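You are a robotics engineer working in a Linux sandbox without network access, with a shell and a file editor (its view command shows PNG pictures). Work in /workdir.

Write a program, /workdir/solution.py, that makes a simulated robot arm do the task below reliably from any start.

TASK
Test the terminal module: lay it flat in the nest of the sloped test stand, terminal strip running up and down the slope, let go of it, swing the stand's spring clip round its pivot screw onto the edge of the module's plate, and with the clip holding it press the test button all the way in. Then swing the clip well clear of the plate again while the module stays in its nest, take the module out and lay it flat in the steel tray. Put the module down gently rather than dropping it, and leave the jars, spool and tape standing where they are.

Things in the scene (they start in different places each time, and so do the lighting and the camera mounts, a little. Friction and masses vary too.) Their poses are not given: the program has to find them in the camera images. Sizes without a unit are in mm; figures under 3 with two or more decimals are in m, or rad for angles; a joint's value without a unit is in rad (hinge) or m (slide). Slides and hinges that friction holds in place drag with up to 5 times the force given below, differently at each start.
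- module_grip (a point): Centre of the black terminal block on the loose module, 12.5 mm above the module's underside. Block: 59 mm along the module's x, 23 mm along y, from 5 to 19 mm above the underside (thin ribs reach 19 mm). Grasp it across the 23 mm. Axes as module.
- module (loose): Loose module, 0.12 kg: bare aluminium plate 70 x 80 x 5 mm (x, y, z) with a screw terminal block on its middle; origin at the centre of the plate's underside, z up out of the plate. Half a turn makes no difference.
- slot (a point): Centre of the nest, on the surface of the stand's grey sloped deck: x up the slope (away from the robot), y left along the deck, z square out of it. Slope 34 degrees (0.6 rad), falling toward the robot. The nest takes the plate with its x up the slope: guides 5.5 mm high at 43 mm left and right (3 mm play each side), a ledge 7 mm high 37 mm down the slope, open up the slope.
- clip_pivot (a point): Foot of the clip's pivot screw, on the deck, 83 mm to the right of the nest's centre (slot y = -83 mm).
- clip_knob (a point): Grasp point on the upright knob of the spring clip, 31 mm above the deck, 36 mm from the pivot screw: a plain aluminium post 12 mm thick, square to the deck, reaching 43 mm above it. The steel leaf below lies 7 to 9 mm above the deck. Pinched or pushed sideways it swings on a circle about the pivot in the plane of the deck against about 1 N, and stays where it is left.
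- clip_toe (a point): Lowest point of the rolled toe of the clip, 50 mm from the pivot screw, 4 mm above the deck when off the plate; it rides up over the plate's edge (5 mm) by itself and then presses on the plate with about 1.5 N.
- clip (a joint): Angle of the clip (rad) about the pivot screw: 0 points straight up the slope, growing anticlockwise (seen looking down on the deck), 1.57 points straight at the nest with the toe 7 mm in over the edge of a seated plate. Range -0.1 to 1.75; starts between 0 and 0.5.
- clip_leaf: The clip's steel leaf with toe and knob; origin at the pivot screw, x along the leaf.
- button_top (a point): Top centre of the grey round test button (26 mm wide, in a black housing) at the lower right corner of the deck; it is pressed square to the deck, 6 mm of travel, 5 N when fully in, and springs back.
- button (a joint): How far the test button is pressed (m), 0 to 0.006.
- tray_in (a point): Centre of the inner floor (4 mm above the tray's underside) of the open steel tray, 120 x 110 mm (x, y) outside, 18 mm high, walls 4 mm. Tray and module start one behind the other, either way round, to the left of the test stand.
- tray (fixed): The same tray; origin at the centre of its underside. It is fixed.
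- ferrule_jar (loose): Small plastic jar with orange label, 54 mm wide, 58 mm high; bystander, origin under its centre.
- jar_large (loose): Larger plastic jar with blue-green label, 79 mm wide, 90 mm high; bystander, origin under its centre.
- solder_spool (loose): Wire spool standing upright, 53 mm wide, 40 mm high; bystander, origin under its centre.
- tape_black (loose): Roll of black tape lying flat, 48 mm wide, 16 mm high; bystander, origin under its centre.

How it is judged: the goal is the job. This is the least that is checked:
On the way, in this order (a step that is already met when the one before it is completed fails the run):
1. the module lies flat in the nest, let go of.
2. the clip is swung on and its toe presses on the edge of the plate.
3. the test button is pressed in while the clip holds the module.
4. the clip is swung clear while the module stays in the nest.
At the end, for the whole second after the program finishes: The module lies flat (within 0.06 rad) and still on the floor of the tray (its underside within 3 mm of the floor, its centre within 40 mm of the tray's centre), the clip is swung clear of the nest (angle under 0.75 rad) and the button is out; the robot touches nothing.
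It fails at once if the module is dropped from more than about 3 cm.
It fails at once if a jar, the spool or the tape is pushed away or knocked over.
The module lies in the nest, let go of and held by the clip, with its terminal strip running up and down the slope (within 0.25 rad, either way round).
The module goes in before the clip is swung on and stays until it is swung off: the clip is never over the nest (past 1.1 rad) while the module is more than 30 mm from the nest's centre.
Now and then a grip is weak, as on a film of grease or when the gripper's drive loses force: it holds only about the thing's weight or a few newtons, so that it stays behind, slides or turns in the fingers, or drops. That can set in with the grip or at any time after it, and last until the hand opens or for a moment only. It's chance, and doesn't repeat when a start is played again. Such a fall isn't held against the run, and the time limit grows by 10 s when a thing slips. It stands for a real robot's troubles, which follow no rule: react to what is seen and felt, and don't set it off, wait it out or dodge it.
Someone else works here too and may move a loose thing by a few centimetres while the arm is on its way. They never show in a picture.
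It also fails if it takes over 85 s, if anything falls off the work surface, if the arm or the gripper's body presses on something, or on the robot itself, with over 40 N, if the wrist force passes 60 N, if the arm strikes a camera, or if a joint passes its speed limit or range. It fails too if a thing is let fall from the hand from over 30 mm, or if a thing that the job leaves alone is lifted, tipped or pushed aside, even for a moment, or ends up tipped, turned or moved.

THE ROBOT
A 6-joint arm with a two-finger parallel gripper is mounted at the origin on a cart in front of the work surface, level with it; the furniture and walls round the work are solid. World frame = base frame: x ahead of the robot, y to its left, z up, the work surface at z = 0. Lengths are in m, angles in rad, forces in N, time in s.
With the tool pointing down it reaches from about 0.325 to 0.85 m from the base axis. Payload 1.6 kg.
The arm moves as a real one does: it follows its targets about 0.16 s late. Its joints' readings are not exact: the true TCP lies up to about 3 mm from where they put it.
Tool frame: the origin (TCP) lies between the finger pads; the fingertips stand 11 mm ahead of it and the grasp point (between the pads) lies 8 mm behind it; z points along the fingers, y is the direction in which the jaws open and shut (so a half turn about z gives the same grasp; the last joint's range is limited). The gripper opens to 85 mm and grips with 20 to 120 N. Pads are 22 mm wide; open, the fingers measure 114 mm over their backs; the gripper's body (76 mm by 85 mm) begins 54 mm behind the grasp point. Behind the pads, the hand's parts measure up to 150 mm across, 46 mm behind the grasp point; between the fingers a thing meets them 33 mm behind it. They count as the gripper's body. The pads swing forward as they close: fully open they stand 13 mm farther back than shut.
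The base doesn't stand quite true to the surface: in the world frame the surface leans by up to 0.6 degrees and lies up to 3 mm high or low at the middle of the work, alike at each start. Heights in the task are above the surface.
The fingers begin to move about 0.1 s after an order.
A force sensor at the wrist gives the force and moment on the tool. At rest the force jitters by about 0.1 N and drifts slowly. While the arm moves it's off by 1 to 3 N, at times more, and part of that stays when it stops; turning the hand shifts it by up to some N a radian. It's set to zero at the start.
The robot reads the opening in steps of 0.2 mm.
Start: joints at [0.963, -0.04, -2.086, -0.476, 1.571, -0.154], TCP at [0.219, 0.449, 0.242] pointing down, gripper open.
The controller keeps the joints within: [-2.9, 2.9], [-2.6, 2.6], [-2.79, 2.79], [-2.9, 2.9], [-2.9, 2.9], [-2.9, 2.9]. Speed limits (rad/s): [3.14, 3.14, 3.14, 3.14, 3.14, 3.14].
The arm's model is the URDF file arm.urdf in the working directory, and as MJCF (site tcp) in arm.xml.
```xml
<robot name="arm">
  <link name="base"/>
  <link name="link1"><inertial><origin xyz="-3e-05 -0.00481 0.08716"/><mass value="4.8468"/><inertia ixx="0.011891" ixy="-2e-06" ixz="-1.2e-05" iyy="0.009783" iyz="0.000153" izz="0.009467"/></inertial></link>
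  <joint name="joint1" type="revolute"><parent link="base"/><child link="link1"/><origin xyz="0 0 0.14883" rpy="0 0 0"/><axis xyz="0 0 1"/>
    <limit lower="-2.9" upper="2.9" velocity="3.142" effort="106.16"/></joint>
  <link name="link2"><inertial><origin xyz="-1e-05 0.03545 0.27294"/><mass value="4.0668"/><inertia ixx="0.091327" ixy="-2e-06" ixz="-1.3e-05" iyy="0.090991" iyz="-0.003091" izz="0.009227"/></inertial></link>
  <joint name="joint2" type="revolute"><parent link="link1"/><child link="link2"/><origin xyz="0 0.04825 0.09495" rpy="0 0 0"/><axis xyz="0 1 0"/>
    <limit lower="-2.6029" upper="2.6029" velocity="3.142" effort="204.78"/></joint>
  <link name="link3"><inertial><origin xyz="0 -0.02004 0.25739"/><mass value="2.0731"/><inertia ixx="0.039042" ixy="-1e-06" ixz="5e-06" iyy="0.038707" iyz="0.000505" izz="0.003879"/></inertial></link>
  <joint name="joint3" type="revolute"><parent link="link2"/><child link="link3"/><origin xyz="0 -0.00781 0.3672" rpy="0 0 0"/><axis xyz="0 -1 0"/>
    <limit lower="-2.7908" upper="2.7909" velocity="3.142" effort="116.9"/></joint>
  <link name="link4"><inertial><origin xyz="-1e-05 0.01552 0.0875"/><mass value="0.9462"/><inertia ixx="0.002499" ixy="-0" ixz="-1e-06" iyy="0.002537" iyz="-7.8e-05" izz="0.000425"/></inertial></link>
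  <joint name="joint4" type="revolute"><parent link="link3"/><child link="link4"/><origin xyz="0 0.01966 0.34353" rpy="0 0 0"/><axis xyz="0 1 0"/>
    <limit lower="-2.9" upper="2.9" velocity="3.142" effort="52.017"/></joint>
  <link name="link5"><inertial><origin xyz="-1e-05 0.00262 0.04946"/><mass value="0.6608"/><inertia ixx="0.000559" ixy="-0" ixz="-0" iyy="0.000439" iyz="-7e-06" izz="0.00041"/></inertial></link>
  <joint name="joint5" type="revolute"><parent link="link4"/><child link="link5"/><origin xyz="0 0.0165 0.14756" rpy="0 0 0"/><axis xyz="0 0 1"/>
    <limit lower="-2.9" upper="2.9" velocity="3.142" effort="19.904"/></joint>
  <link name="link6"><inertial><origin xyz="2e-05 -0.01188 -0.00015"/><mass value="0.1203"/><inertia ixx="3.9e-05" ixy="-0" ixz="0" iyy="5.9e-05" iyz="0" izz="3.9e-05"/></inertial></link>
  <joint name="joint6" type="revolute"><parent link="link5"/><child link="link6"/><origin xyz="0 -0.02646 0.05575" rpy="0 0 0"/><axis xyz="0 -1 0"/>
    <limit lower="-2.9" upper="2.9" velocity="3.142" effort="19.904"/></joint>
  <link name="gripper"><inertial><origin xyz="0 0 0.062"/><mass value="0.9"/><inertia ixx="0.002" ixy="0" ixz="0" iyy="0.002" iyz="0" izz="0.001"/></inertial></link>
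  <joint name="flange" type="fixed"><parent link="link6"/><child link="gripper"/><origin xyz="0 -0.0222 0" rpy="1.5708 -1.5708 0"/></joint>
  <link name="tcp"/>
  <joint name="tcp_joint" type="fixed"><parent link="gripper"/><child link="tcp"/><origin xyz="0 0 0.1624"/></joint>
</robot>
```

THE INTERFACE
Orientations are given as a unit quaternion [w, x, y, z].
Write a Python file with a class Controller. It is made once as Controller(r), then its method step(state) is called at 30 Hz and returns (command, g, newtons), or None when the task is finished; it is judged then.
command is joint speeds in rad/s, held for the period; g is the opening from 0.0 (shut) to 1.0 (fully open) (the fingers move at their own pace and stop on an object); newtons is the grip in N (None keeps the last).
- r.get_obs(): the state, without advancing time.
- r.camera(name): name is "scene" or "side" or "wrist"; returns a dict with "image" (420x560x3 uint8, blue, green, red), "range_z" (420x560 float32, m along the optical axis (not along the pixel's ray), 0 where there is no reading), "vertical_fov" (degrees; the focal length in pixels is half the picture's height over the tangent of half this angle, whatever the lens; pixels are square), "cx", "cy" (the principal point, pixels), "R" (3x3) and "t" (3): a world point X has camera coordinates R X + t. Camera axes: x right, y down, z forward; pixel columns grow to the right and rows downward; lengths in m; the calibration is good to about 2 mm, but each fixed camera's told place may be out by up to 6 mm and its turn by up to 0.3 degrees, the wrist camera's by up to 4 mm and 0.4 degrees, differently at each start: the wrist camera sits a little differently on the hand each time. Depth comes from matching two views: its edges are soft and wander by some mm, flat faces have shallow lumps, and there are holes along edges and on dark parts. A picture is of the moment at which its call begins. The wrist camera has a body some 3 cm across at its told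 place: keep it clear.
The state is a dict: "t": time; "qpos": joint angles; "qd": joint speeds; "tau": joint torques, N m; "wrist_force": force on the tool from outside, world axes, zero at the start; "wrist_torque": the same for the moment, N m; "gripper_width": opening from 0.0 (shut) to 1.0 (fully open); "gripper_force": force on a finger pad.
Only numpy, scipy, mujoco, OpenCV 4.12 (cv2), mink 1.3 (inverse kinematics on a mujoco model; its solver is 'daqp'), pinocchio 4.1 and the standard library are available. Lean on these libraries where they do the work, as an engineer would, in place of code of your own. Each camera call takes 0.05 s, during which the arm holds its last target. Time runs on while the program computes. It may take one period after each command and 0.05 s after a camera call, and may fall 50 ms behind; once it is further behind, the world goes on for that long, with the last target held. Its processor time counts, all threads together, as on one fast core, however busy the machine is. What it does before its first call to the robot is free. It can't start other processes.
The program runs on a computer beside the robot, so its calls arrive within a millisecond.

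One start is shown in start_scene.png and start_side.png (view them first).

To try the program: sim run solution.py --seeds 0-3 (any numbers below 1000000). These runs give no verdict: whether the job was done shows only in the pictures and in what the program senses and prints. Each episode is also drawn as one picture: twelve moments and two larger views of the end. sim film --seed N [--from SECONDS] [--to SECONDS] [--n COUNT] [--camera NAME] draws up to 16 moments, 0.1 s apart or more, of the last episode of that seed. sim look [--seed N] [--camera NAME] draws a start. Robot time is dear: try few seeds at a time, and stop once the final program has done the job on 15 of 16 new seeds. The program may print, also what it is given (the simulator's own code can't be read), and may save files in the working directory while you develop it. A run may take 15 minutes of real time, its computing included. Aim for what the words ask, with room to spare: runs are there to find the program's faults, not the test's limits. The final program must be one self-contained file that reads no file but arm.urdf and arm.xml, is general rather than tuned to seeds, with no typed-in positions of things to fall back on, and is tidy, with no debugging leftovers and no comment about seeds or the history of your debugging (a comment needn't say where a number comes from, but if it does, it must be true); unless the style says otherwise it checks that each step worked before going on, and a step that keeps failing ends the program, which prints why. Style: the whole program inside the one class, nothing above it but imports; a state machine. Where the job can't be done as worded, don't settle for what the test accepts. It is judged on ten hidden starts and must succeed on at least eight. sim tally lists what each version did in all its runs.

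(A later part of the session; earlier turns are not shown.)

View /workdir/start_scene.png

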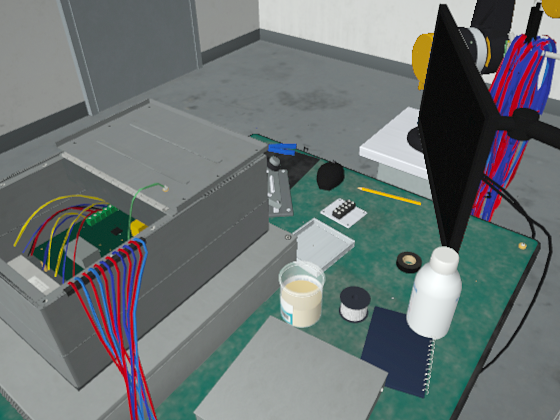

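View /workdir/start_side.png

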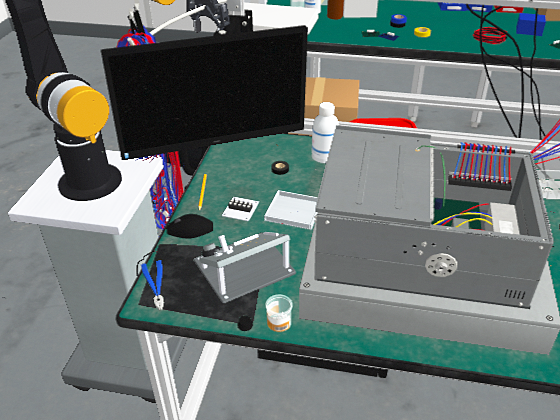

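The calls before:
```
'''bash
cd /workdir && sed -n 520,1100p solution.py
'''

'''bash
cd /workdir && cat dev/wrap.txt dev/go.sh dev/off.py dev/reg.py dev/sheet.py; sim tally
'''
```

```text
        slants = [0.0] + [lean - held_lean for lean in self.LEANS if abs(lean - held_lean) > 0.05]
        plan = min((way(seat, slant) for seat in self._seats() for slant in slants),
                   key=lambda option: option.cost)
        if plan.cost == np.inf:
            raise self.Setback("the hand has no room to lay the module down", "failed")
        return plan

    def _track_module(self):
        """Look at the loose module again; how far its block's ends have moved, inf if unseen."""
        module = self._find_module(self._look(), self.module)
        if module is None:
            return np.inf
        ends = np.array([(-0.03, 0, 0), (0.03, 0, 0)])
        moved = np.linalg.norm(self._apply(module, ends) - self._apply(self.module, ends), axis=1)
        self.module = module
        return moved.max()

    def _measure_in_hand(self):
        """Look at the held module. Between the pads it can only slide, and turn about tool y."""
        view = self._look()
        module = self._find_module(view, view.tool @ self.in_hand)
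        if module is None:
            return False
        self.in_hand = seen = np.linalg.inv(view.tool) @ module
        self._check_held()
        self.in_hand = self._pose(seen[:3, 3] * (1, 0, 1), roll=np.pi,
                                  pitch=np.arctan2(-seen[0, 2], -seen[2, 2]))
        return True

    def _check_held(self):
        """While holding the module, the jaws must be apart and the fingertips on its block."""
        if self.in_hand is None:
            return
        tips = self._apply(np.linalg.inv(self.in_hand), np.array([0, 0, self.TIP]))
        if self._width() < self.BLOCK_WIDTH - 0.005 or np.any(np.abs(tips) > (0.04, 0.01, 0.028)):
            raise self.Setback("the module has slipped from the fingers", "locate")

    def _is_seated(self, module):
        """Does the module lie flat in the nest or, once it is tested, in the tray?"""
        local = np.linalg.inv(self._goal()) @ module
        x, y, z = np.abs(local[:3, 3])
        if local[2, 2] < np.cos(0.04) or z > 0.0028:
            return False
        return np.hypot(x, y) < 0.03 if self.tested else x < 0.008 and y < 0.005 and abs(local[0, 1]) < 0.1

    # ------------------------------------------------------------------ motion

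    def _settle(self, duration=0.25, free=True):
        """Stand still; when touching nothing, bring the joint target into line with the readings."""
        for _ in range(round(duration / self.PERIOD)):
            self._check_held()
            yield self.q
        if free:
            self.q = self.q + 0.5 * (self.obs["qpos"] - self.q)

    def _await_fingers(self):
        widths = []
        while len(widths) < 9 or (np.ptp(widths[-4:]) > 0.0003 and len(widths) < 45):
            yield self.q
            widths.append(self._width())

    def _ease_grip(self):
        """Part the jaws a hair at a time, until the block can turn between them easily."""
        width = self._width()
        for slack in np.arange(0.0002, 0.0011, 0.0002):
            if self.obs["gripper_force"] < 0.7 * self.GRIP:
                break
            self.opening = width + slack
            yield from self._settle(0.2, free=False)

    def _travel(self, goal, speed=FAST, lead=None):
        """Move to `goal` by the lowest way that is clear, after the optional leg `lead`."""
        start = lead[0] if lead else self._fk(self.q)
        ends = self._clearance(self.q), self._pose_clearance(start), self._pose_clearance(goal)
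        wanted = min(*ends, self.WAY_CLEARANCE) - 0.002
        top = max(start[2, 3], goal[2, 3])
        best, most = None, 0.0
        for rise, bow in itertools.product((None, 0.0, 0.02, 0.05, 0.10), (0.0, 0.025, 0.05)):
            first, last = (pose if rise is None else self._shift(pose, (0, 0, top + rise - pose[2, 3]))
                           for pose in (start, goal))
            middle = self._shift(self._blend(first, last, 0.5), (-bow, 0, 0))
            path = self._plan(([lead] if lead else [])
                              + [(pose, speed) for pose in (first, middle, last, goal)])
            room = self._path_clearance(path)
            if room > most:
                best, most = path, room
            if most >= wanted:
                break
        if best is None or ends[-1] < 0:
            raise self.Setback("the arm has no clear way to its goal", "failed")
        if not (yield from self._follow(best, self.BUMP_FORCE)):
            reached = np.abs(best - self.q).max(axis=1).argmin()
            back = np.r_[[self.q], best[:reached][::-1][:12]]
            yield from self._follow(self._smooth(back, 0.3), np.inf)
            raise self.Setback("the hand met something on its way", self.state)

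    def _move(self, legs, limit=np.inf, smoothing=0.3, recoil=1.0):
        """Follow straight (pose, speed) legs; False if the force changed by `limit` first."""
        return (yield from self._follow(self._plan(legs, smoothing), limit, recoil))

    def _follow(self, path, limit, recoil=1.0):
        before = np.array(self.obs["wrist_force"])
        for target in path:
            self._check_held()
            if np.linalg.norm(self.obs["wrist_force"] - before) > limit:
                # The arm lags, so its target is taken back toward where it met the force.
                yield from self.q + np.outer((0.5, 1), recoil * (self.obs["qpos"] - self.q))
                return False
            yield target
        return True

    def _plan(self, legs, smoothing=0.4):
        """Joint targets, one per period, along straight (pose, speed) legs."""
        here = self._fk(self.q)
        joints, times = [self.q], [0.0]
        for goal, speed in legs:
            turn = Rotation.from_matrix(here[:3, :3].T @ goal[:3, :3]).magnitude()
            length = np.linalg.norm(goal[:3, 3] - here[:3, 3])
            count = int(max(length / 0.025, turn / 0.15)) + 1
            for share in np.arange(1, count + 1) / count:
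                joints.append(self._ik(self._blend(here, goal, share), joints[-1]))
                times.append(times[-1] + max(length / count / speed, 1e-3, np.abs(
                    joints[-1] - joints[-2]).max() / self.JOINT_SPEED))
            here = goal
        ticks = np.linspace(0, times[-1], int(times[-1] / self.PERIOD) + 2)
        return self._smooth(interp1d(times, joints, axis=0)(ticks), smoothing)

    def _smooth(self, path, duration):
        """Round off a path's start, corners and end over `duration`."""
        half = round(duration / self.PERIOD / 2)
        window = np.hanning(2 * half + 3)[1:-1]
        padded = np.pad(path, ((half, half), (0, 0)), mode="edge")
        return convolve1d(padded, window / window.sum(), axis=0, mode="nearest")

    # ------------------------------------------------------------------ kinematics and clearance

    def _fk(self, q):
        self.data.qpos[:] = q
        mujoco.mj_kinematics(self.model, self.data)
        site = self.data.site("tcp")
        pose = np.eye(4)
        pose[:3, :3], pose[:3, 3] = site.xmat.reshape(3, 3), site.xpos
        return pose

    def _ik(self, pose, seed):
        self.ik_config.update(seed)
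        self.ik_task.set_target(mink.SE3.from_matrix(pose))
        for _ in range(25):
            change = mink.solve_ik(self.ik_config, [self.ik_task], 1.0, "daqp",
                                   damping=1e-6, limits=self.ik_limits)
            size = np.abs(change).max()
            self.ik_config.integrate_inplace(change, 0.5 / max(size, 0.5))
            if size < 0.004:
                break
        return self.ik_config.q.copy()

    def _pose_clearance(self, pose, knob=True):
        q = self._ik(pose, self.q)
        if np.abs(self._fk(q) - pose).max() > 0.001:
            return -np.inf
        return self._clearance(q, knob)

    def _clearance(self, q, knob=True):
        """The least gap between the arm and the monitor, or between the hand and the clutter."""
        tool = self._fk(q)
        monitor = self.model.geom("monitor").id
        gaps = [mujoco.mj_geomDistance(self.model, self.data, geom, monitor, 0.1, None)
                for geom in range(self.model.ngeom) if geom != monitor]
        limit = self.SHOULDER_LIMIT(np.clip(q[0], *self.SHOULDER_LIMIT.x[[0, -1]]))
        gaps.append((limit - q[1]) * self.SHOULDER_LEVER)
        centres = self._apply(tool, self.HAND_BALLS[:, :3])
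        return min(*gaps, (self._clutter_gaps(centres, knob) - self.HAND_BALLS[:, 3]).min())

    def _clutter_gaps(self, points, knob=True):
        """Distance from each point to the table or the nearest column of clutter."""
        tops = self.clutter
        if knob and self.clip_angle is not None:
            rim = self.KNOB_RADIUS * np.array([(1, 0), (-1, 0), (0, 1), (0, -1)])
            cap = self._knob_axis(self.clip_angle, [self.KNOB_TOP]) + rim @ self.nest[:3, :2].T
            tops = np.r_[tops, cap]
        near = np.all((tops > points.min(axis=0) - 0.07)
                      & (tops < points.max(axis=0) + (0.07, 0.07, np.inf)), axis=1)
        offsets = points[:, None] - tops[near]
        offsets[..., 2] = offsets[..., 2].clip(min=0)
        return np.minimum(np.linalg.norm(offsets, axis=2).min(axis=1, initial=0.1), points[:, 2])

    def _path_clearance(self, path):
        """The least gap along a path, including that of a carried plate once it is lifted."""
        gaps = [self._clearance(q) for q in path[::2]]
        if self.in_hand is not None:
            outline = self._plate_outline()
            plates = [self._apply(self._fk(q) @ self.in_hand, outline) for q in path[::2]]
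            for plate in plates:
                if np.linalg.norm((plate - plates[0]).mean(axis=0)[:2]) > 0.018:
                    gaps.append(self._clutter_gaps(plate).min())
                    gaps.append(plate[:, 2].min() - self.table[2, 3] - self.TRAY_HEIGHT)
        return min(gaps)

    def _crowding(self, clearance):
        """Cost of working with only this much room."""
        if clearance < self.LEAST_CLEARANCE:
            return np.inf
        return 8 * max(0.0, 1 - clearance / self.GOOD_CLEARANCE) ** 2

    # ------------------------------------------------------------------ vision

    def _look(self, mask_hand=True):
        """A wrist picture with a point in the base frame for each pixel."""
        shot = self.robot.camera("wrist")
        depth, rot = shot["range_z"], np.asarray(shot["R"], np.float32)
        focal = depth.shape[0] / 2 / np.tan(np.radians(shot["vertical_fov"]) / 2)
        lens = np.array([[focal, 0, shot["cx"]], [0, focal, shot["cy"]], [0, 0, 1]])
        origin = (self.lens_shift - shot["t"]) @ rot
        rows, columns = np.indices(depth.shape, np.float32)
        rays = np.dstack([columns, rows, np.ones_like(depth)]) @ np.float32(np.linalg.inv(lens).T @ rot)
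        points = rays * depth[..., None] + np.float32(origin)
        kernel = np.ones((3, 3), np.uint8)
        jump = cv2.dilate(depth, kernel) - cv2.erode(np.where(depth > 0, depth, 9), kernel)
        tool = self._fk(self.obs["qpos"])
        x, y, z = np.moveaxis(self._apply(np.float32(np.linalg.inv(tool)), points), 2, 0)
        hand = (depth > 0) & mask_hand & (np.abs(x) < 0.022) & (np.abs(y) < 0.08) & (
            (z < -0.03) | (z < self.TIP + 0.001) & (np.abs(np.abs(y) - self._width() / 2 - 0.008) < 0.009))
        return SimpleNamespace(
            image=shot["image"], grey=cv2.cvtColor(shot["image"], cv2.COLOR_BGR2GRAY),
            points=points, valid=(depth > 0) & (jump < 0.025 * depth) & ~hand,
            rot=rot, tool=tool,
            projection=lens @ np.c_[rot, -rot @ origin])

    def _calibrate_lens(self, view):
        """Correct the camera's told place from where the open pads appear."""
        local = self._apply(np.linalg.inv(view.tool), view.points[view.valid])
        grey = view.grey[view.valid]
        x, y, z = local.T
        half = self._width() / 2
        fingers = (np.abs(np.abs(y) - half) < 0.012) & (np.abs(x) < 0.02)
        pads = fingers & (z > -0.032) & (z < -0.014)
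        faces = [np.median(y[pads & (np.abs(x + 0.002) < 0.004) & (y * side > 0)]) for side in (-1, 1)]
        behind_face = np.abs(y - np.mean(faces)) - half
        flanks = fingers & (behind_face > 0.0025) & (behind_face < 0.006)
        flank_x = np.median(x[pads & flanks])
        light = grey > 0.75 * np.median(grey[pads & flanks])
        heel = np.percentile(z[flanks & light & (np.abs(x - flank_x) < 0.002)
                               & (z > self.OPEN_PAD_HEEL - 0.006) & (z < 0)], 4)
        error = np.array([self.PAD_HALF_WIDTH - flank_x, -np.mean(faces), self.OPEN_PAD_HEEL - heel])
        if not np.all(np.abs(error) < 0.007):
            raise self.Setback("cannot see the finger pads", "survey")
        self.lens_shift = self.lens_shift + view.rot @ view.tool[:3, :3] @ error

    def _find_table(self, view):
        points = view.points[::3, ::3][view.valid[::3, ::3]]
        points = points[np.abs(points[:, 2]) < 0.015]
        return self._fit_plane(points, self._pose(np.median(points, axis=0)), (0.006, 0.003, 0.0015))

    def _find_deck(self, view):
        """The largest plane of the stand's slope, with the origin amid what is seen of it."""
        points = view.points[::3, ::3][view.valid[::3, ::3]]
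        points = points[(points[:, 2] > 0.025) & (points[:, 2] < 0.13)]
        most, deck = 0, None
        for yaw in np.arange(-1.6, 1.6, 0.04):
            frame = self._pose(yaw=yaw, pitch=-self.SLOPE)
            layers = np.round(points @ frame[:3, 2] / 0.004)
            values, counts = np.unique(layers, return_counts=True)
            if counts.max(initial=0) > most:
                most = counts.max()
                deck = self._shift(frame, np.median(points[layers == values[counts.argmax()]], axis=0))
        if most < 100:
            return None
        points = points[np.linalg.norm(points - deck[:3, 3], axis=1) < 0.09]
        return self._fit_plane(points, deck, (0.004, 0.002, 0.0015, 0.0015))

    def _find_nest(self, view):
        """Six gold pins mark the nest on the deck."""
        deck = self._find_deck(view)
        if deck is None:
            return None
        blue, _, red = cv2.split(view.image.astype(np.float32))
        spots = self._find_spots(view, (red - blue) / (red + blue + 1), deck, 0.09, contrast=0.06)
        return self._register(deck, self.NEST_PINS, spots, reach=0.06, least=5)

    def _find_tray(self, view):
        """Centre of the tray's floor, from the rectangle of its rim."""
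        cell, size = 0.004, 150
        local = self._apply(np.linalg.inv(self.table), view.points[view.valid])
        local = local[np.all(np.abs(local[:, :2]) < cell * (size / 2 - 1), axis=1)]
        rim = (local[:, 2] > 0.010) & (local[:, 2] < 0.022)
        index = np.round(local[:, :2] / cell).astype(int) + size // 2
        evidence = np.zeros((size, size), np.float32)
        evidence[tuple(index[~rim].T)] = -0.2
        evidence[tuple(index[rim].T)] = 1

        def off_rim(points, yaw):
            return (np.abs(points @ self._pose(yaw=yaw)[:2, :2]) - self.TRAY_RIM).max(axis=-1)
        grid = np.moveaxis(np.mgrid[-21:22, -21:22], 0, 2) * cell
        best, guess = 0, None
        for yaw in np.arange(-np.pi / 2, np.pi / 2, 0.08):
            off = off_rim(grid, yaw)
            ring = np.abs(off) < 0.0025
            score = cv2.filter2D(evidence, -1, np.float32(ring - 0.2 * (off < -0.008))) / ring.sum()
            if score.max() > best:
                best = score.max()
                guess = np.r_[(np.array(np.unravel_index(score.argmax(), score.shape)) - size // 2) * cell, yaw]
        if best < 0.5:
            return None
        points = local[rim, :2]
        points = points[np.abs(off_rim(points - guess[:2], guess[2])) < 0.007]
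        x, y, yaw = least_squares(lambda p: off_rim(points - p[:2], p[2]), guess,
                                  loss="soft_l1", f_scale=0.002).x
        floor = np.median(local[off_rim(local[:, :2] - (x, y), yaw) < -0.012, 2]) + self.TRAY_FLOOR_BIAS
        return self.table @ self._pose((x, y, floor), yaw=yaw)

    def _find_module(self, view, guess=None):
        """Pose of the module, x away from the robot or as in `guess`; None if it isn't seen."""
        for rough in itertools.chain([] if guess is None else [guess], self._rough_modules(view)):
            module = self._fit_module(view, rough, dots=1 if rough is guess else 2)
            if module is not None:
                ahead = module[:3, 3] if guess is None else guess[:3, 0]
                return module @ self._pose(yaw=np.pi * (module[:2, 0] @ ahead[:2] < 0))
        return None

    def _rough_modules(self, view):
        """Rough module poses: dark patches of the block's size that stand on bright flat metal."""
        raised = view.valid & (view.points[..., 2] > self.table[2, 3] + 0.009)
        for darkness in (0.45, 0.33, 0.22):
            threshold = darkness * np.percentile(view.grey[view.valid], 99.5)
            dark = cv2.morphologyEx(np.uint8(raised & (view.grey < threshold)), cv2.MORPH_CLOSE, None)
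            _, labels, stats, _ = cv2.connectedComponentsWithStats(dark, connectivity=4)
            for label in 1 + np.argsort(-stats[1:, cv2.CC_STAT_AREA])[:15]:
                block = view.points[(labels == label) & raised]
                if len(block) < 80 or not 0.035 < np.linalg.norm(np.ptp(block, axis=0)) < 0.1:
                    continue
                pose = self._plate_under(view, block)
                if pose is not None:
                    yield pose

    def _plate_under(self, view, block):
        """Rough pose of the module whose terminal block has these points, if one fits."""
        centre = np.percentile(block, (3, 97), axis=0).mean(axis=0)
        axis = np.linalg.svd(block - block.mean(axis=0), full_matrices=False)[2][0]
        offsets, grey = view.points[view.valid] - np.float32(centre), view.grey[view.valid]
        near = np.einsum("ij,ij->i", offsets, offsets) < 0.034 ** 2
        offsets, grey = offsets[near], grey[near]
        beside = np.linalg.norm(np.cross(offsets, axis), axis=1) > 0.017
        if beside.sum() < 80:
            return None
        metal = offsets[beside & (grey > 0.8 * np.percentile(grey[beside], 80))]
        normal = np.linalg.svd(metal - metal.mean(axis=0), full_matrices=False)[2][2]
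        normal = normal * np.sign(normal[2])
        side = self._unit(np.cross(normal, axis))
        face = np.eye(4)
        face[:3, :3] = np.c_[np.cross(side, normal), side, normal]
        face[:3, 3] = centre + np.median(metal @ normal) * normal
        outline = self._apply(np.linalg.inv(face), block)[:, :2]
        middle, (length, width), degrees = cv2.minAreaRect(np.float32(outline))
        yaw = np.radians(degrees + 90 * (width > length))
        return face @ self._pose((*middle, -self.PLATE_FACE), yaw=yaw)

    def _fit_module(self, view, rough, dots):
        """Refine a rough pose on the plate's face and at least `dots` of the dots in its corners."""
        face = rough @ self._pose((0, 0, self.PLATE_FACE))
        near = view.valid & (np.abs(view.points - np.float32(face[:3, 3])).max(axis=2) < 0.055)
        points, grey = view.points[near], view.grey[near]
        for bands in ((0.010, 0.005, 0.002), (0.002, 0.0015)):
            x, y, z = np.abs(self._apply(np.linalg.inv(face), points)).T
            plate = (x < 0.031) & (y > 0.016) & (y < 0.036) & (z < bands[0])
            if plate.sum() < 100:
                return None
            plate &= grey > 0.7 * np.percentile(grey[plate], 80)
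            face = self._fit_plane(points[plate], face, bands)
            spots = self._find_spots(view, -np.log(view.grey + 10.0), face, 0.06, contrast=0.15)
            face = self._register(face, self.PLATE_DOTS, spots, reach=0.018, least=dots)
            if face is None:
                return None
        x, y, z = self._apply(np.linalg.inv(face), points).T
        block = (np.abs(x) < 0.028) & (np.abs(y) < 0.008)
        if block.sum() < 30 or not 0.010 < np.percentile(z[block], 70) < 0.020:
            return None
        return face @ self._pose((0, 0, -self.PLATE_FACE))

    def _find_clip(self, view):
        """The clip's angle, from the top of its knob."""
        local = self._apply(np.linalg.inv(self.nest), view.points[view.valid]) - self.PIVOT
        top = local[(np.abs(local[:, 2] - self.KNOB_TOP) < 0.003)
                    & (np.abs(np.hypot(local[:, 0], local[:, 1]) - self.KNOB_ARM) < 0.008)]
        return np.median(np.arctan2(top[:, 1], top[:, 0])) if len(top) > 25 else None

    def _find_button(self, view):
        """Top centre of the button in the nest's frame: the highest face below the clip's pivot."""
        local = self._apply(np.linalg.inv(self.nest), view.points[view.valid])
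        local = local[(np.abs(local[:, 0] + 0.045) < 0.025) & (np.abs(local[:, 1] - self.PIVOT[1]) < 0.025)
                      & (local[:, 2] > 0.015) & (local[:, 2] < 0.030)]
        if len(local) < 100:
            return None
        top = local[np.abs(local[:, 2] - np.percentile(local[:, 2], 70)) < 0.001]
        return np.r_[np.percentile(top[:, :2], (2, 98), axis=0).mean(axis=0), np.median(top[:, 2])]

    def _map_clutter(self, view):
        """Add whatever stands up from the table, as the tops of 5 mm columns."""
        points = view.points[view.valid]
        points = points[(points[:, 2] > self.table[2, 3] + 0.028) & (points[:, 2] < 0.4)
                        & np.all(np.abs(points[:, :2] - self.table[:2, 3]) < 0.35, axis=1)]
        shape, corner = (142, 142, 82), np.r_[self.table[:2, 3] - 0.35, 0]
        index = np.ravel_multi_index(np.round((points - corner) / 0.005).astype(int).T, shape)
        filled = np.bincount(index, minlength=np.prod(shape)).reshape(shape) > 2
        heights = (filled * np.arange(shape[2])).max(axis=2)
        tops = np.c_[np.argwhere(heights), heights[heights > 0]]
        self.clutter = np.r_[self.clutter, corner + 0.005 * tops]

    def _fit_plane(self, points, frame, bands):
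        """Tip and raise `frame` onto the points that lie within each narrowing band of it."""
        for band in bands:
            local = self._apply(np.linalg.inv(frame), points)
            local = local[np.abs(local[:, 2]) < band]
            dx, dy, height = np.linalg.lstsq(np.c_[local[:, :2], np.ones(len(local))], local[:, 2])[0]
            frame = frame @ self._pose((0, 0, height), pitch=-np.arctan(dx), roll=np.arctan(dy))
        return frame

    def _find_spots(self, view, channel, frame, span, contrast):
        """Small bright spots of `channel` that lie in the frame's plane, as x + iy."""
        cell = 0.0005
        half = int(span / cell)
        to_plane = np.array([[cell, 0, -half * cell], [0, cell, -half * cell], [0, 0, 0], [0, 0, 1]])
        heights = np.where(view.valid, np.abs((view.points - frame[:3, 3]) @ frame[:3, 2]), 1)
        flat, in_plane = (cv2.warpPerspective(
            np.float32(image), view.projection @ frame @ to_plane, (2 * half + 1,) * 2,
            flags=cv2.INTER_LINEAR | cv2.WARP_INVERSE_MAP) for image in (channel, heights < 0.003))
        flat = cv2.GaussianBlur(flat, (0, 0), 1.2)
        ring = cv2.circle(np.zeros((17, 17), np.uint8), (8, 8), 8, 1)
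        spots = (flat - cv2.dilate(flat, ring) > contrast) & (cv2.blur(in_plane, (13, 13)) > 0.4)
        _, _, stats, centres = cv2.connectedComponentsWithStats(np.uint8(spots))
        return (centres[1:][stats[1:, cv2.CC_STAT_AREA] > 3] - half) * cell @ (1, 1j)

    def _register(self, frame, pattern, spots, reach, least):
        """Slide and turn `frame` in its plane until `least` marks of `pattern` lie on spots."""
        marks = pattern @ (1, 1j)
        guesses = [(1, spot - mark) for mark, spot in itertools.product(marks, spots)]
        for (a, b), (c, d) in itertools.product(itertools.combinations(marks, 2),
                                                itertools.permutations(spots, 2)):
            turn = (d - c) / (b - a)
            if abs(abs(d - c) - abs(b - a)) < 0.0015 and abs(np.angle(turn)) < 0.3:
                guesses.append((turn, (c + d - turn * (a + b)) / 2))
        best, most = None, 0
        for turn, shift in guesses:
            gaps = np.abs((turn * marks + shift)[:, None] - spots)
            hit = gaps.min(axis=1) < 0.0015
            score = hit.sum() - 0.5 * abs(shift) / reach - abs(np.angle(turn))
            if abs(shift) < reach and hit.sum() >= least and score > most:
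                best, most = (marks[hit], spots[gaps.argmin(axis=1)[hit]]), score
        if best is None:
            return None
        marks, spots = best
        yaw = np.angle(np.vdot(marks - marks.mean(), spots - spots.mean()) + 1e-12)
        shift = spots.mean() - np.exp(1j * yaw) * marks.mean()
        return frame @ self._pose((shift.real, shift.imag, 0), yaw=yaw)

    # ------------------------------------------------------------------ small helpers

    def _width(self):
        return self.obs["gripper_width"] * self.STROKE

    def _viewpoint(self, index):
        place, yaw, lean = self.VIEWPOINTS[index]
        return self._pose(place, yaw=yaw) @ self._hand(lean)

    def _hand(self, lean, roll=0.0):
        """Tool attitude over a surface: leaning toward its +x, and by `roll` toward its -y."""
        return self._pose(pitch=lean, roll=np.pi + roll)

    @staticmethod
    def _pose(place=(0, 0, 0), yaw=0.0, pitch=0.0, roll=0.0):
        pose = np.eye(4)
        pose[:3, :3] = Rotation.from_euler("ZYX", (yaw, pitch, roll)).as_matrix()
        pose[:3, 3] = place
        return pose

    @staticmethod
    def _shift(pose, offset):
        pose = pose.copy()
        pose[:3, 3] += offset
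        return pose

    @staticmethod
    def _blend(first, last, share):
        turn = Rotation.from_matrix(first[:3, :3].T @ last[:3, :3]).as_rotvec()
        pose = first + share * (last - first)
        pose[:3, :3] = first[:3, :3] @ Rotation.from_rotvec(share * turn).as_matrix()
        return pose

    @staticmethod
    def _apply(pose, points):
        return points @ pose[:3, :3].T + pose[:3, 3]

    @staticmethod
    def _unit(vector):
        return vector / np.linalg.norm(vector)
```

```text


Sol = Controller
import pickle, os, time
np.set_printoptions(precision=1, suppress=True, linewidth=200)
def fmt(T): return None if T is None else '%s %s' % (T[:3, 3] * 1e3, np.round(Rotation.from_matrix(T[:3, :3]).as_euler('ZYX'), 3).tolist())
class Cam:
    def __init__(s, r, c): s.r, s.c = r, c
    def camera(s, n):
        d = s.r.camera(n); c = s.c; c.n += 1
        pickle.dump(dict(wrist=d, st=c.obs, state=c.state, lens=c.lens_shift, module=c.module, nest=c.nest, table=c.table, tray=c.tray, in_hand=c.in_hand), open(f'{c.dir}/{c.n:02d}_{c.state}.pkl', 'wb'))
        return d
class Controller(Sol):
    def __init__(s, r):
        import tempfile; s.dir = tempfile.mkdtemp(prefix='r', dir='/workdir/data'); os.chmod(s.dir, 0o777); print(s.dir); s.n = 0
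        s.log = open(s.dir + '/log.txt', 'w'); s.least = 1
        super().__init__(Cam(r, s))
    def _enter(s, name):
        if s.obs is not None:
            x = ''
            if s.state == 'survey' and s.deck is not None: x = f'lens {s.lens_shift*1e3} tray {fmt(s.tray)} mod {fmt(s.module)}'
            if s.state == 'inspect_stand' and s.button is not None: x = f'nest {fmt(s.nest)} clip {s.clip_angle:.2f} btn {s.button*1e3}'
            if s.state in ('pick', 'carry') and s.in_hand is not None: x = f'tool in module {fmt(np.linalg.inv(s.in_hand))} w {s._width()*1e3:.1f}'
            if s.state in ('lay_down', 'locate') and s.module is not None: x = f'in goal {fmt(np.linalg.inv(s._goal())@s.module)}'
            if s.state.startswith('clip'): x = f'clip {s.clip_angle:.2f}'
            print('%.1f %s [clr %.0f Fmax %.0f] %s' % (s.obs['t'], s.state, s.least * 1e3, s.fmax, x))
            pickle.dump(s.clutter, open(s.dir + '/clutter.pk', 'wb'))
        s.least = 1; s.fmax = 0
        super()._enter(name)
    def step(s, st):
        out = super().step(st)
        s.fmax = max(s.fmax, np.linalg.norm(st['wrist_force']))
        if s.state != 'leave_start' and s.table is not None: s.least = min(s.least, s._clearance(st['qpos'], not s.state.startswith('clip')))
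        s.log.write('%.2f %s %s %s F %s w %.1f g %.1f tau %s\n' % (st['t'], s.state, s._fk(st['qpos'])[:3, 3] * 1e3, s._fk(s.q)[:3, 3] * 1e3, st['wrist_force'], st['gripper_width'] * 85, st['gripper_force'], st['tau'][:3])); s.log.flush()
        return out
    def _choose_attitude(s, l, f):
        a = super()._choose_attitude(l, f); print('     attitude', np.round(Rotation.from_matrix((np.linalg.inv(s.nest) @ a @ s._pose(roll=np.pi))[:3, :3]).as_euler('ZYX')[1:], 2).tolist()); return a
cd /workdir; cat solution.py dev/wrap.txt $2 > dev/logged.py; sim run dev/logged.py --seeds $1 | tee -a dev/all.log | sed 's/(forces smoothed.*limit)//' | cut -c1-200
import sys,os,glob,time,pickle,numpy as np
os.chdir('/workdir');sys.path.insert(0,'.')
from solution import Controller
from scipy.spatial.transform import Rotation as Rot
np.set_printoptions(precision=1,suppress=True,linewidth=200)
class R:
    def camera(s,n): return s.c
def fmt(T): return None if T is None else '%s %s'%(T[:3,3]*1e3,np.round(Rot.from_matrix(T[:3,:3]).as_euler('ZYX'),3).tolist())
def setup(C,f):
    d=pickle.load(open(f,'rb'));C.robot.c=d['wrist'];C.obs=d['st'];C.q=d['st']['qpos'].copy();return d
def tm(n,f,*a):
    t=time.process_time();r=f(*a);print('   ',n,'%.0fms'%((time.process_time()-t)*1e3),fmt(r) if isinstance(r,np.ndarray) and r.shape==(4,4) else (r*1e3 if isinstance(r,np.ndarray) else r if isinstance(r,float) else ''));return r
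if __name__=='__main__':
  C=Controller(R())
  for f in sorted(glob.glob('data/start*'))+sorted(glob.glob('data/a_0[5-9]*')):
    setup(C,f);C.lens_shift=np.zeros(3)
    try:
        v=C._look(False);C._calibrate_lens(v);print(f,v.tool[:3,:3].T@v.rot.T@C.lens_shift*1e3)
    except Exception as e:print(f,repr(e))
  for f in sorted(glob.glob('data/a_0[5-9]*')+glob.glob('data/[bc]_*')):
    setup(C,f);print(f);v=tm('look',C._look)
    C.table=tm('table',C._find_table,v);n=tm('nest',C._find_nest,v);tm('tray',C._find_tray,v);tm('mod',C._find_module,v)
    if n is not None:C.nest=n;tm('clip',C._find_clip,v);tm('btn',C._find_button,v)
from off import *
from multiprocessing import Pool
def one(f):
    C=Controller(R());d=setup(C,f);C.lens_shift=d['lens'];st=d['state'];v=C._look()
    if st=='press_button':return None
    C.table=d['table'] if d['table'] is not None else C._find_table(v)
    if st=='inspect_stand':return f'{f} nest {fmt(C._find_nest(v))}'
    if d['in_hand'] is not None:
        C.in_hand=d['in_hand'];g=v.tool@d['in_hand'];m=C._fit_module(v,g,1);b=C._find_module(v)
        try:ok=C._measure_in_hand()
        except Exception as e:ok=repr(e)
        return f'{f} held ok={ok} raw {None if m is None else fmt(np.linalg.inv(m)@v.tool)} -> {fmt(np.linalg.inv(C.in_hand))} blind {b is not None}'
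    b=C._find_module(v);g=C._find_module(v,d['module']) if d['module'] is not None else b
    dd=None if b is None or g is None else np.linalg.norm(b[:3,3]-g[:3,3])*1e3
    if dd is not None and dd<.7 and abs(b[:3,0]@g[:3,1])<.01:return None
    return f'{f} blind {fmt(b)} guess {fmt(g)}'
if __name__=='__main__':
    fs=sorted(sum([glob.glob(p+'/*.pkl') for p in sys.argv[1:]],[]))
    with Pool(4) as p:
        for r in p.map(one,fs):
            if r:print(r[5:])
    print(len(fs))
import sys,glob,pickle,cv2,numpy as np
fs=sorted(glob.glob(sys.argv[1]+'/*.pkl'))
if len(sys.argv)>2: fs=fs[int(sys.argv[2])-1:int(sys.argv[3])]
ims=[]
for f in fs:
    d=pickle.load(open(f,'rb'));im=d['wrist']['image'].copy();cv2.putText(im,f.split('/')[-1][:-4]+' %.1f'%d['st']['t'],(5,20),0,.7,(0,0,255),2);ims.append(im)
w=3 if len(ims)<=9 else 4
while len(ims)%w:ims.append(ims[0]*0)
a=np.vstack([np.hstack(ims[i:i+w]) for i in range(0,len(ims),w)])
cv2.imwrite('/workdir/pics/a.png',a if w==3 else cv2.resize(a,None,fx=.75,fy=.75,interpolation=cv2.INTER_AREA))
versions 1-2: 4 runs
version 3, dev/e1.py: 1 runs, on seeds 0; peak wrist force 1 N, highest fall 0 mm, largest shift of a thing to be left alone 0 mm
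version 4, dev/e1.py: 1 runs, on seeds 1; peak wrist force 4 N, highest fall 0 mm, largest shift of a thing to be left alone 0 mm
version 5, dev/e1.py: 1 runs, on seeds 1; peak wrist force 1 N, highest fall 0 mm, largest shift of a thing to be left alone 0 mm
version 6, dev/e1.py: 1 runs, on seeds 1; peak wrist force 1 N, highest fall 0 mm, largest shift of a thing to be left alone 0 mm
version 7, dev/e2.py: 1 runs, on seeds 1; peak wrist force 3 N, highest fall 0 mm, largest shift of a thing to be left alone 0 mm
version 8, dev/dump.py: 12 runs, on seeds 3-14; peak wrist force 0 N, highest fall 0 mm, largest shift of a thing to be left alone 0 mm
version 9, dev/logged.py: 1 runs, on seeds 1; peak wrist force 30 N, highest fall 0 mm, largest shift of a thing to be left alone 0 mm
version 10, dev/logged.py: 1 runs, on seeds 1; peak wrist force 37 N, highest fall 0 mm, largest shift of a thing to be left alone 0 mm
version 11, dev/logged.py: 1 runs, on seeds 5; peak wrist force 18 N, highest fall 0 mm, largest shift of a thing to be left alone 0 mm
version 12, dev/logged.py: 4 runs, on seeds 20-23; peak wrist force 27 N, highest fall 12 mm, largest shift of a thing to be left alone 0 mm
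version 13, dev/logged.py: 6 runs, on seeds 21-26; peak wrist force 43 N, highest fall 0 mm, largest shift of a thing to be left alone 0 mm
version 14, dev/logged.py: 6 runs, on seeds 23-24,27-30; peak wrist force 58 N, highest fall 0 mm, largest shift of a thing to be left alone 0 mm
The program as it stands hasn't run.
```

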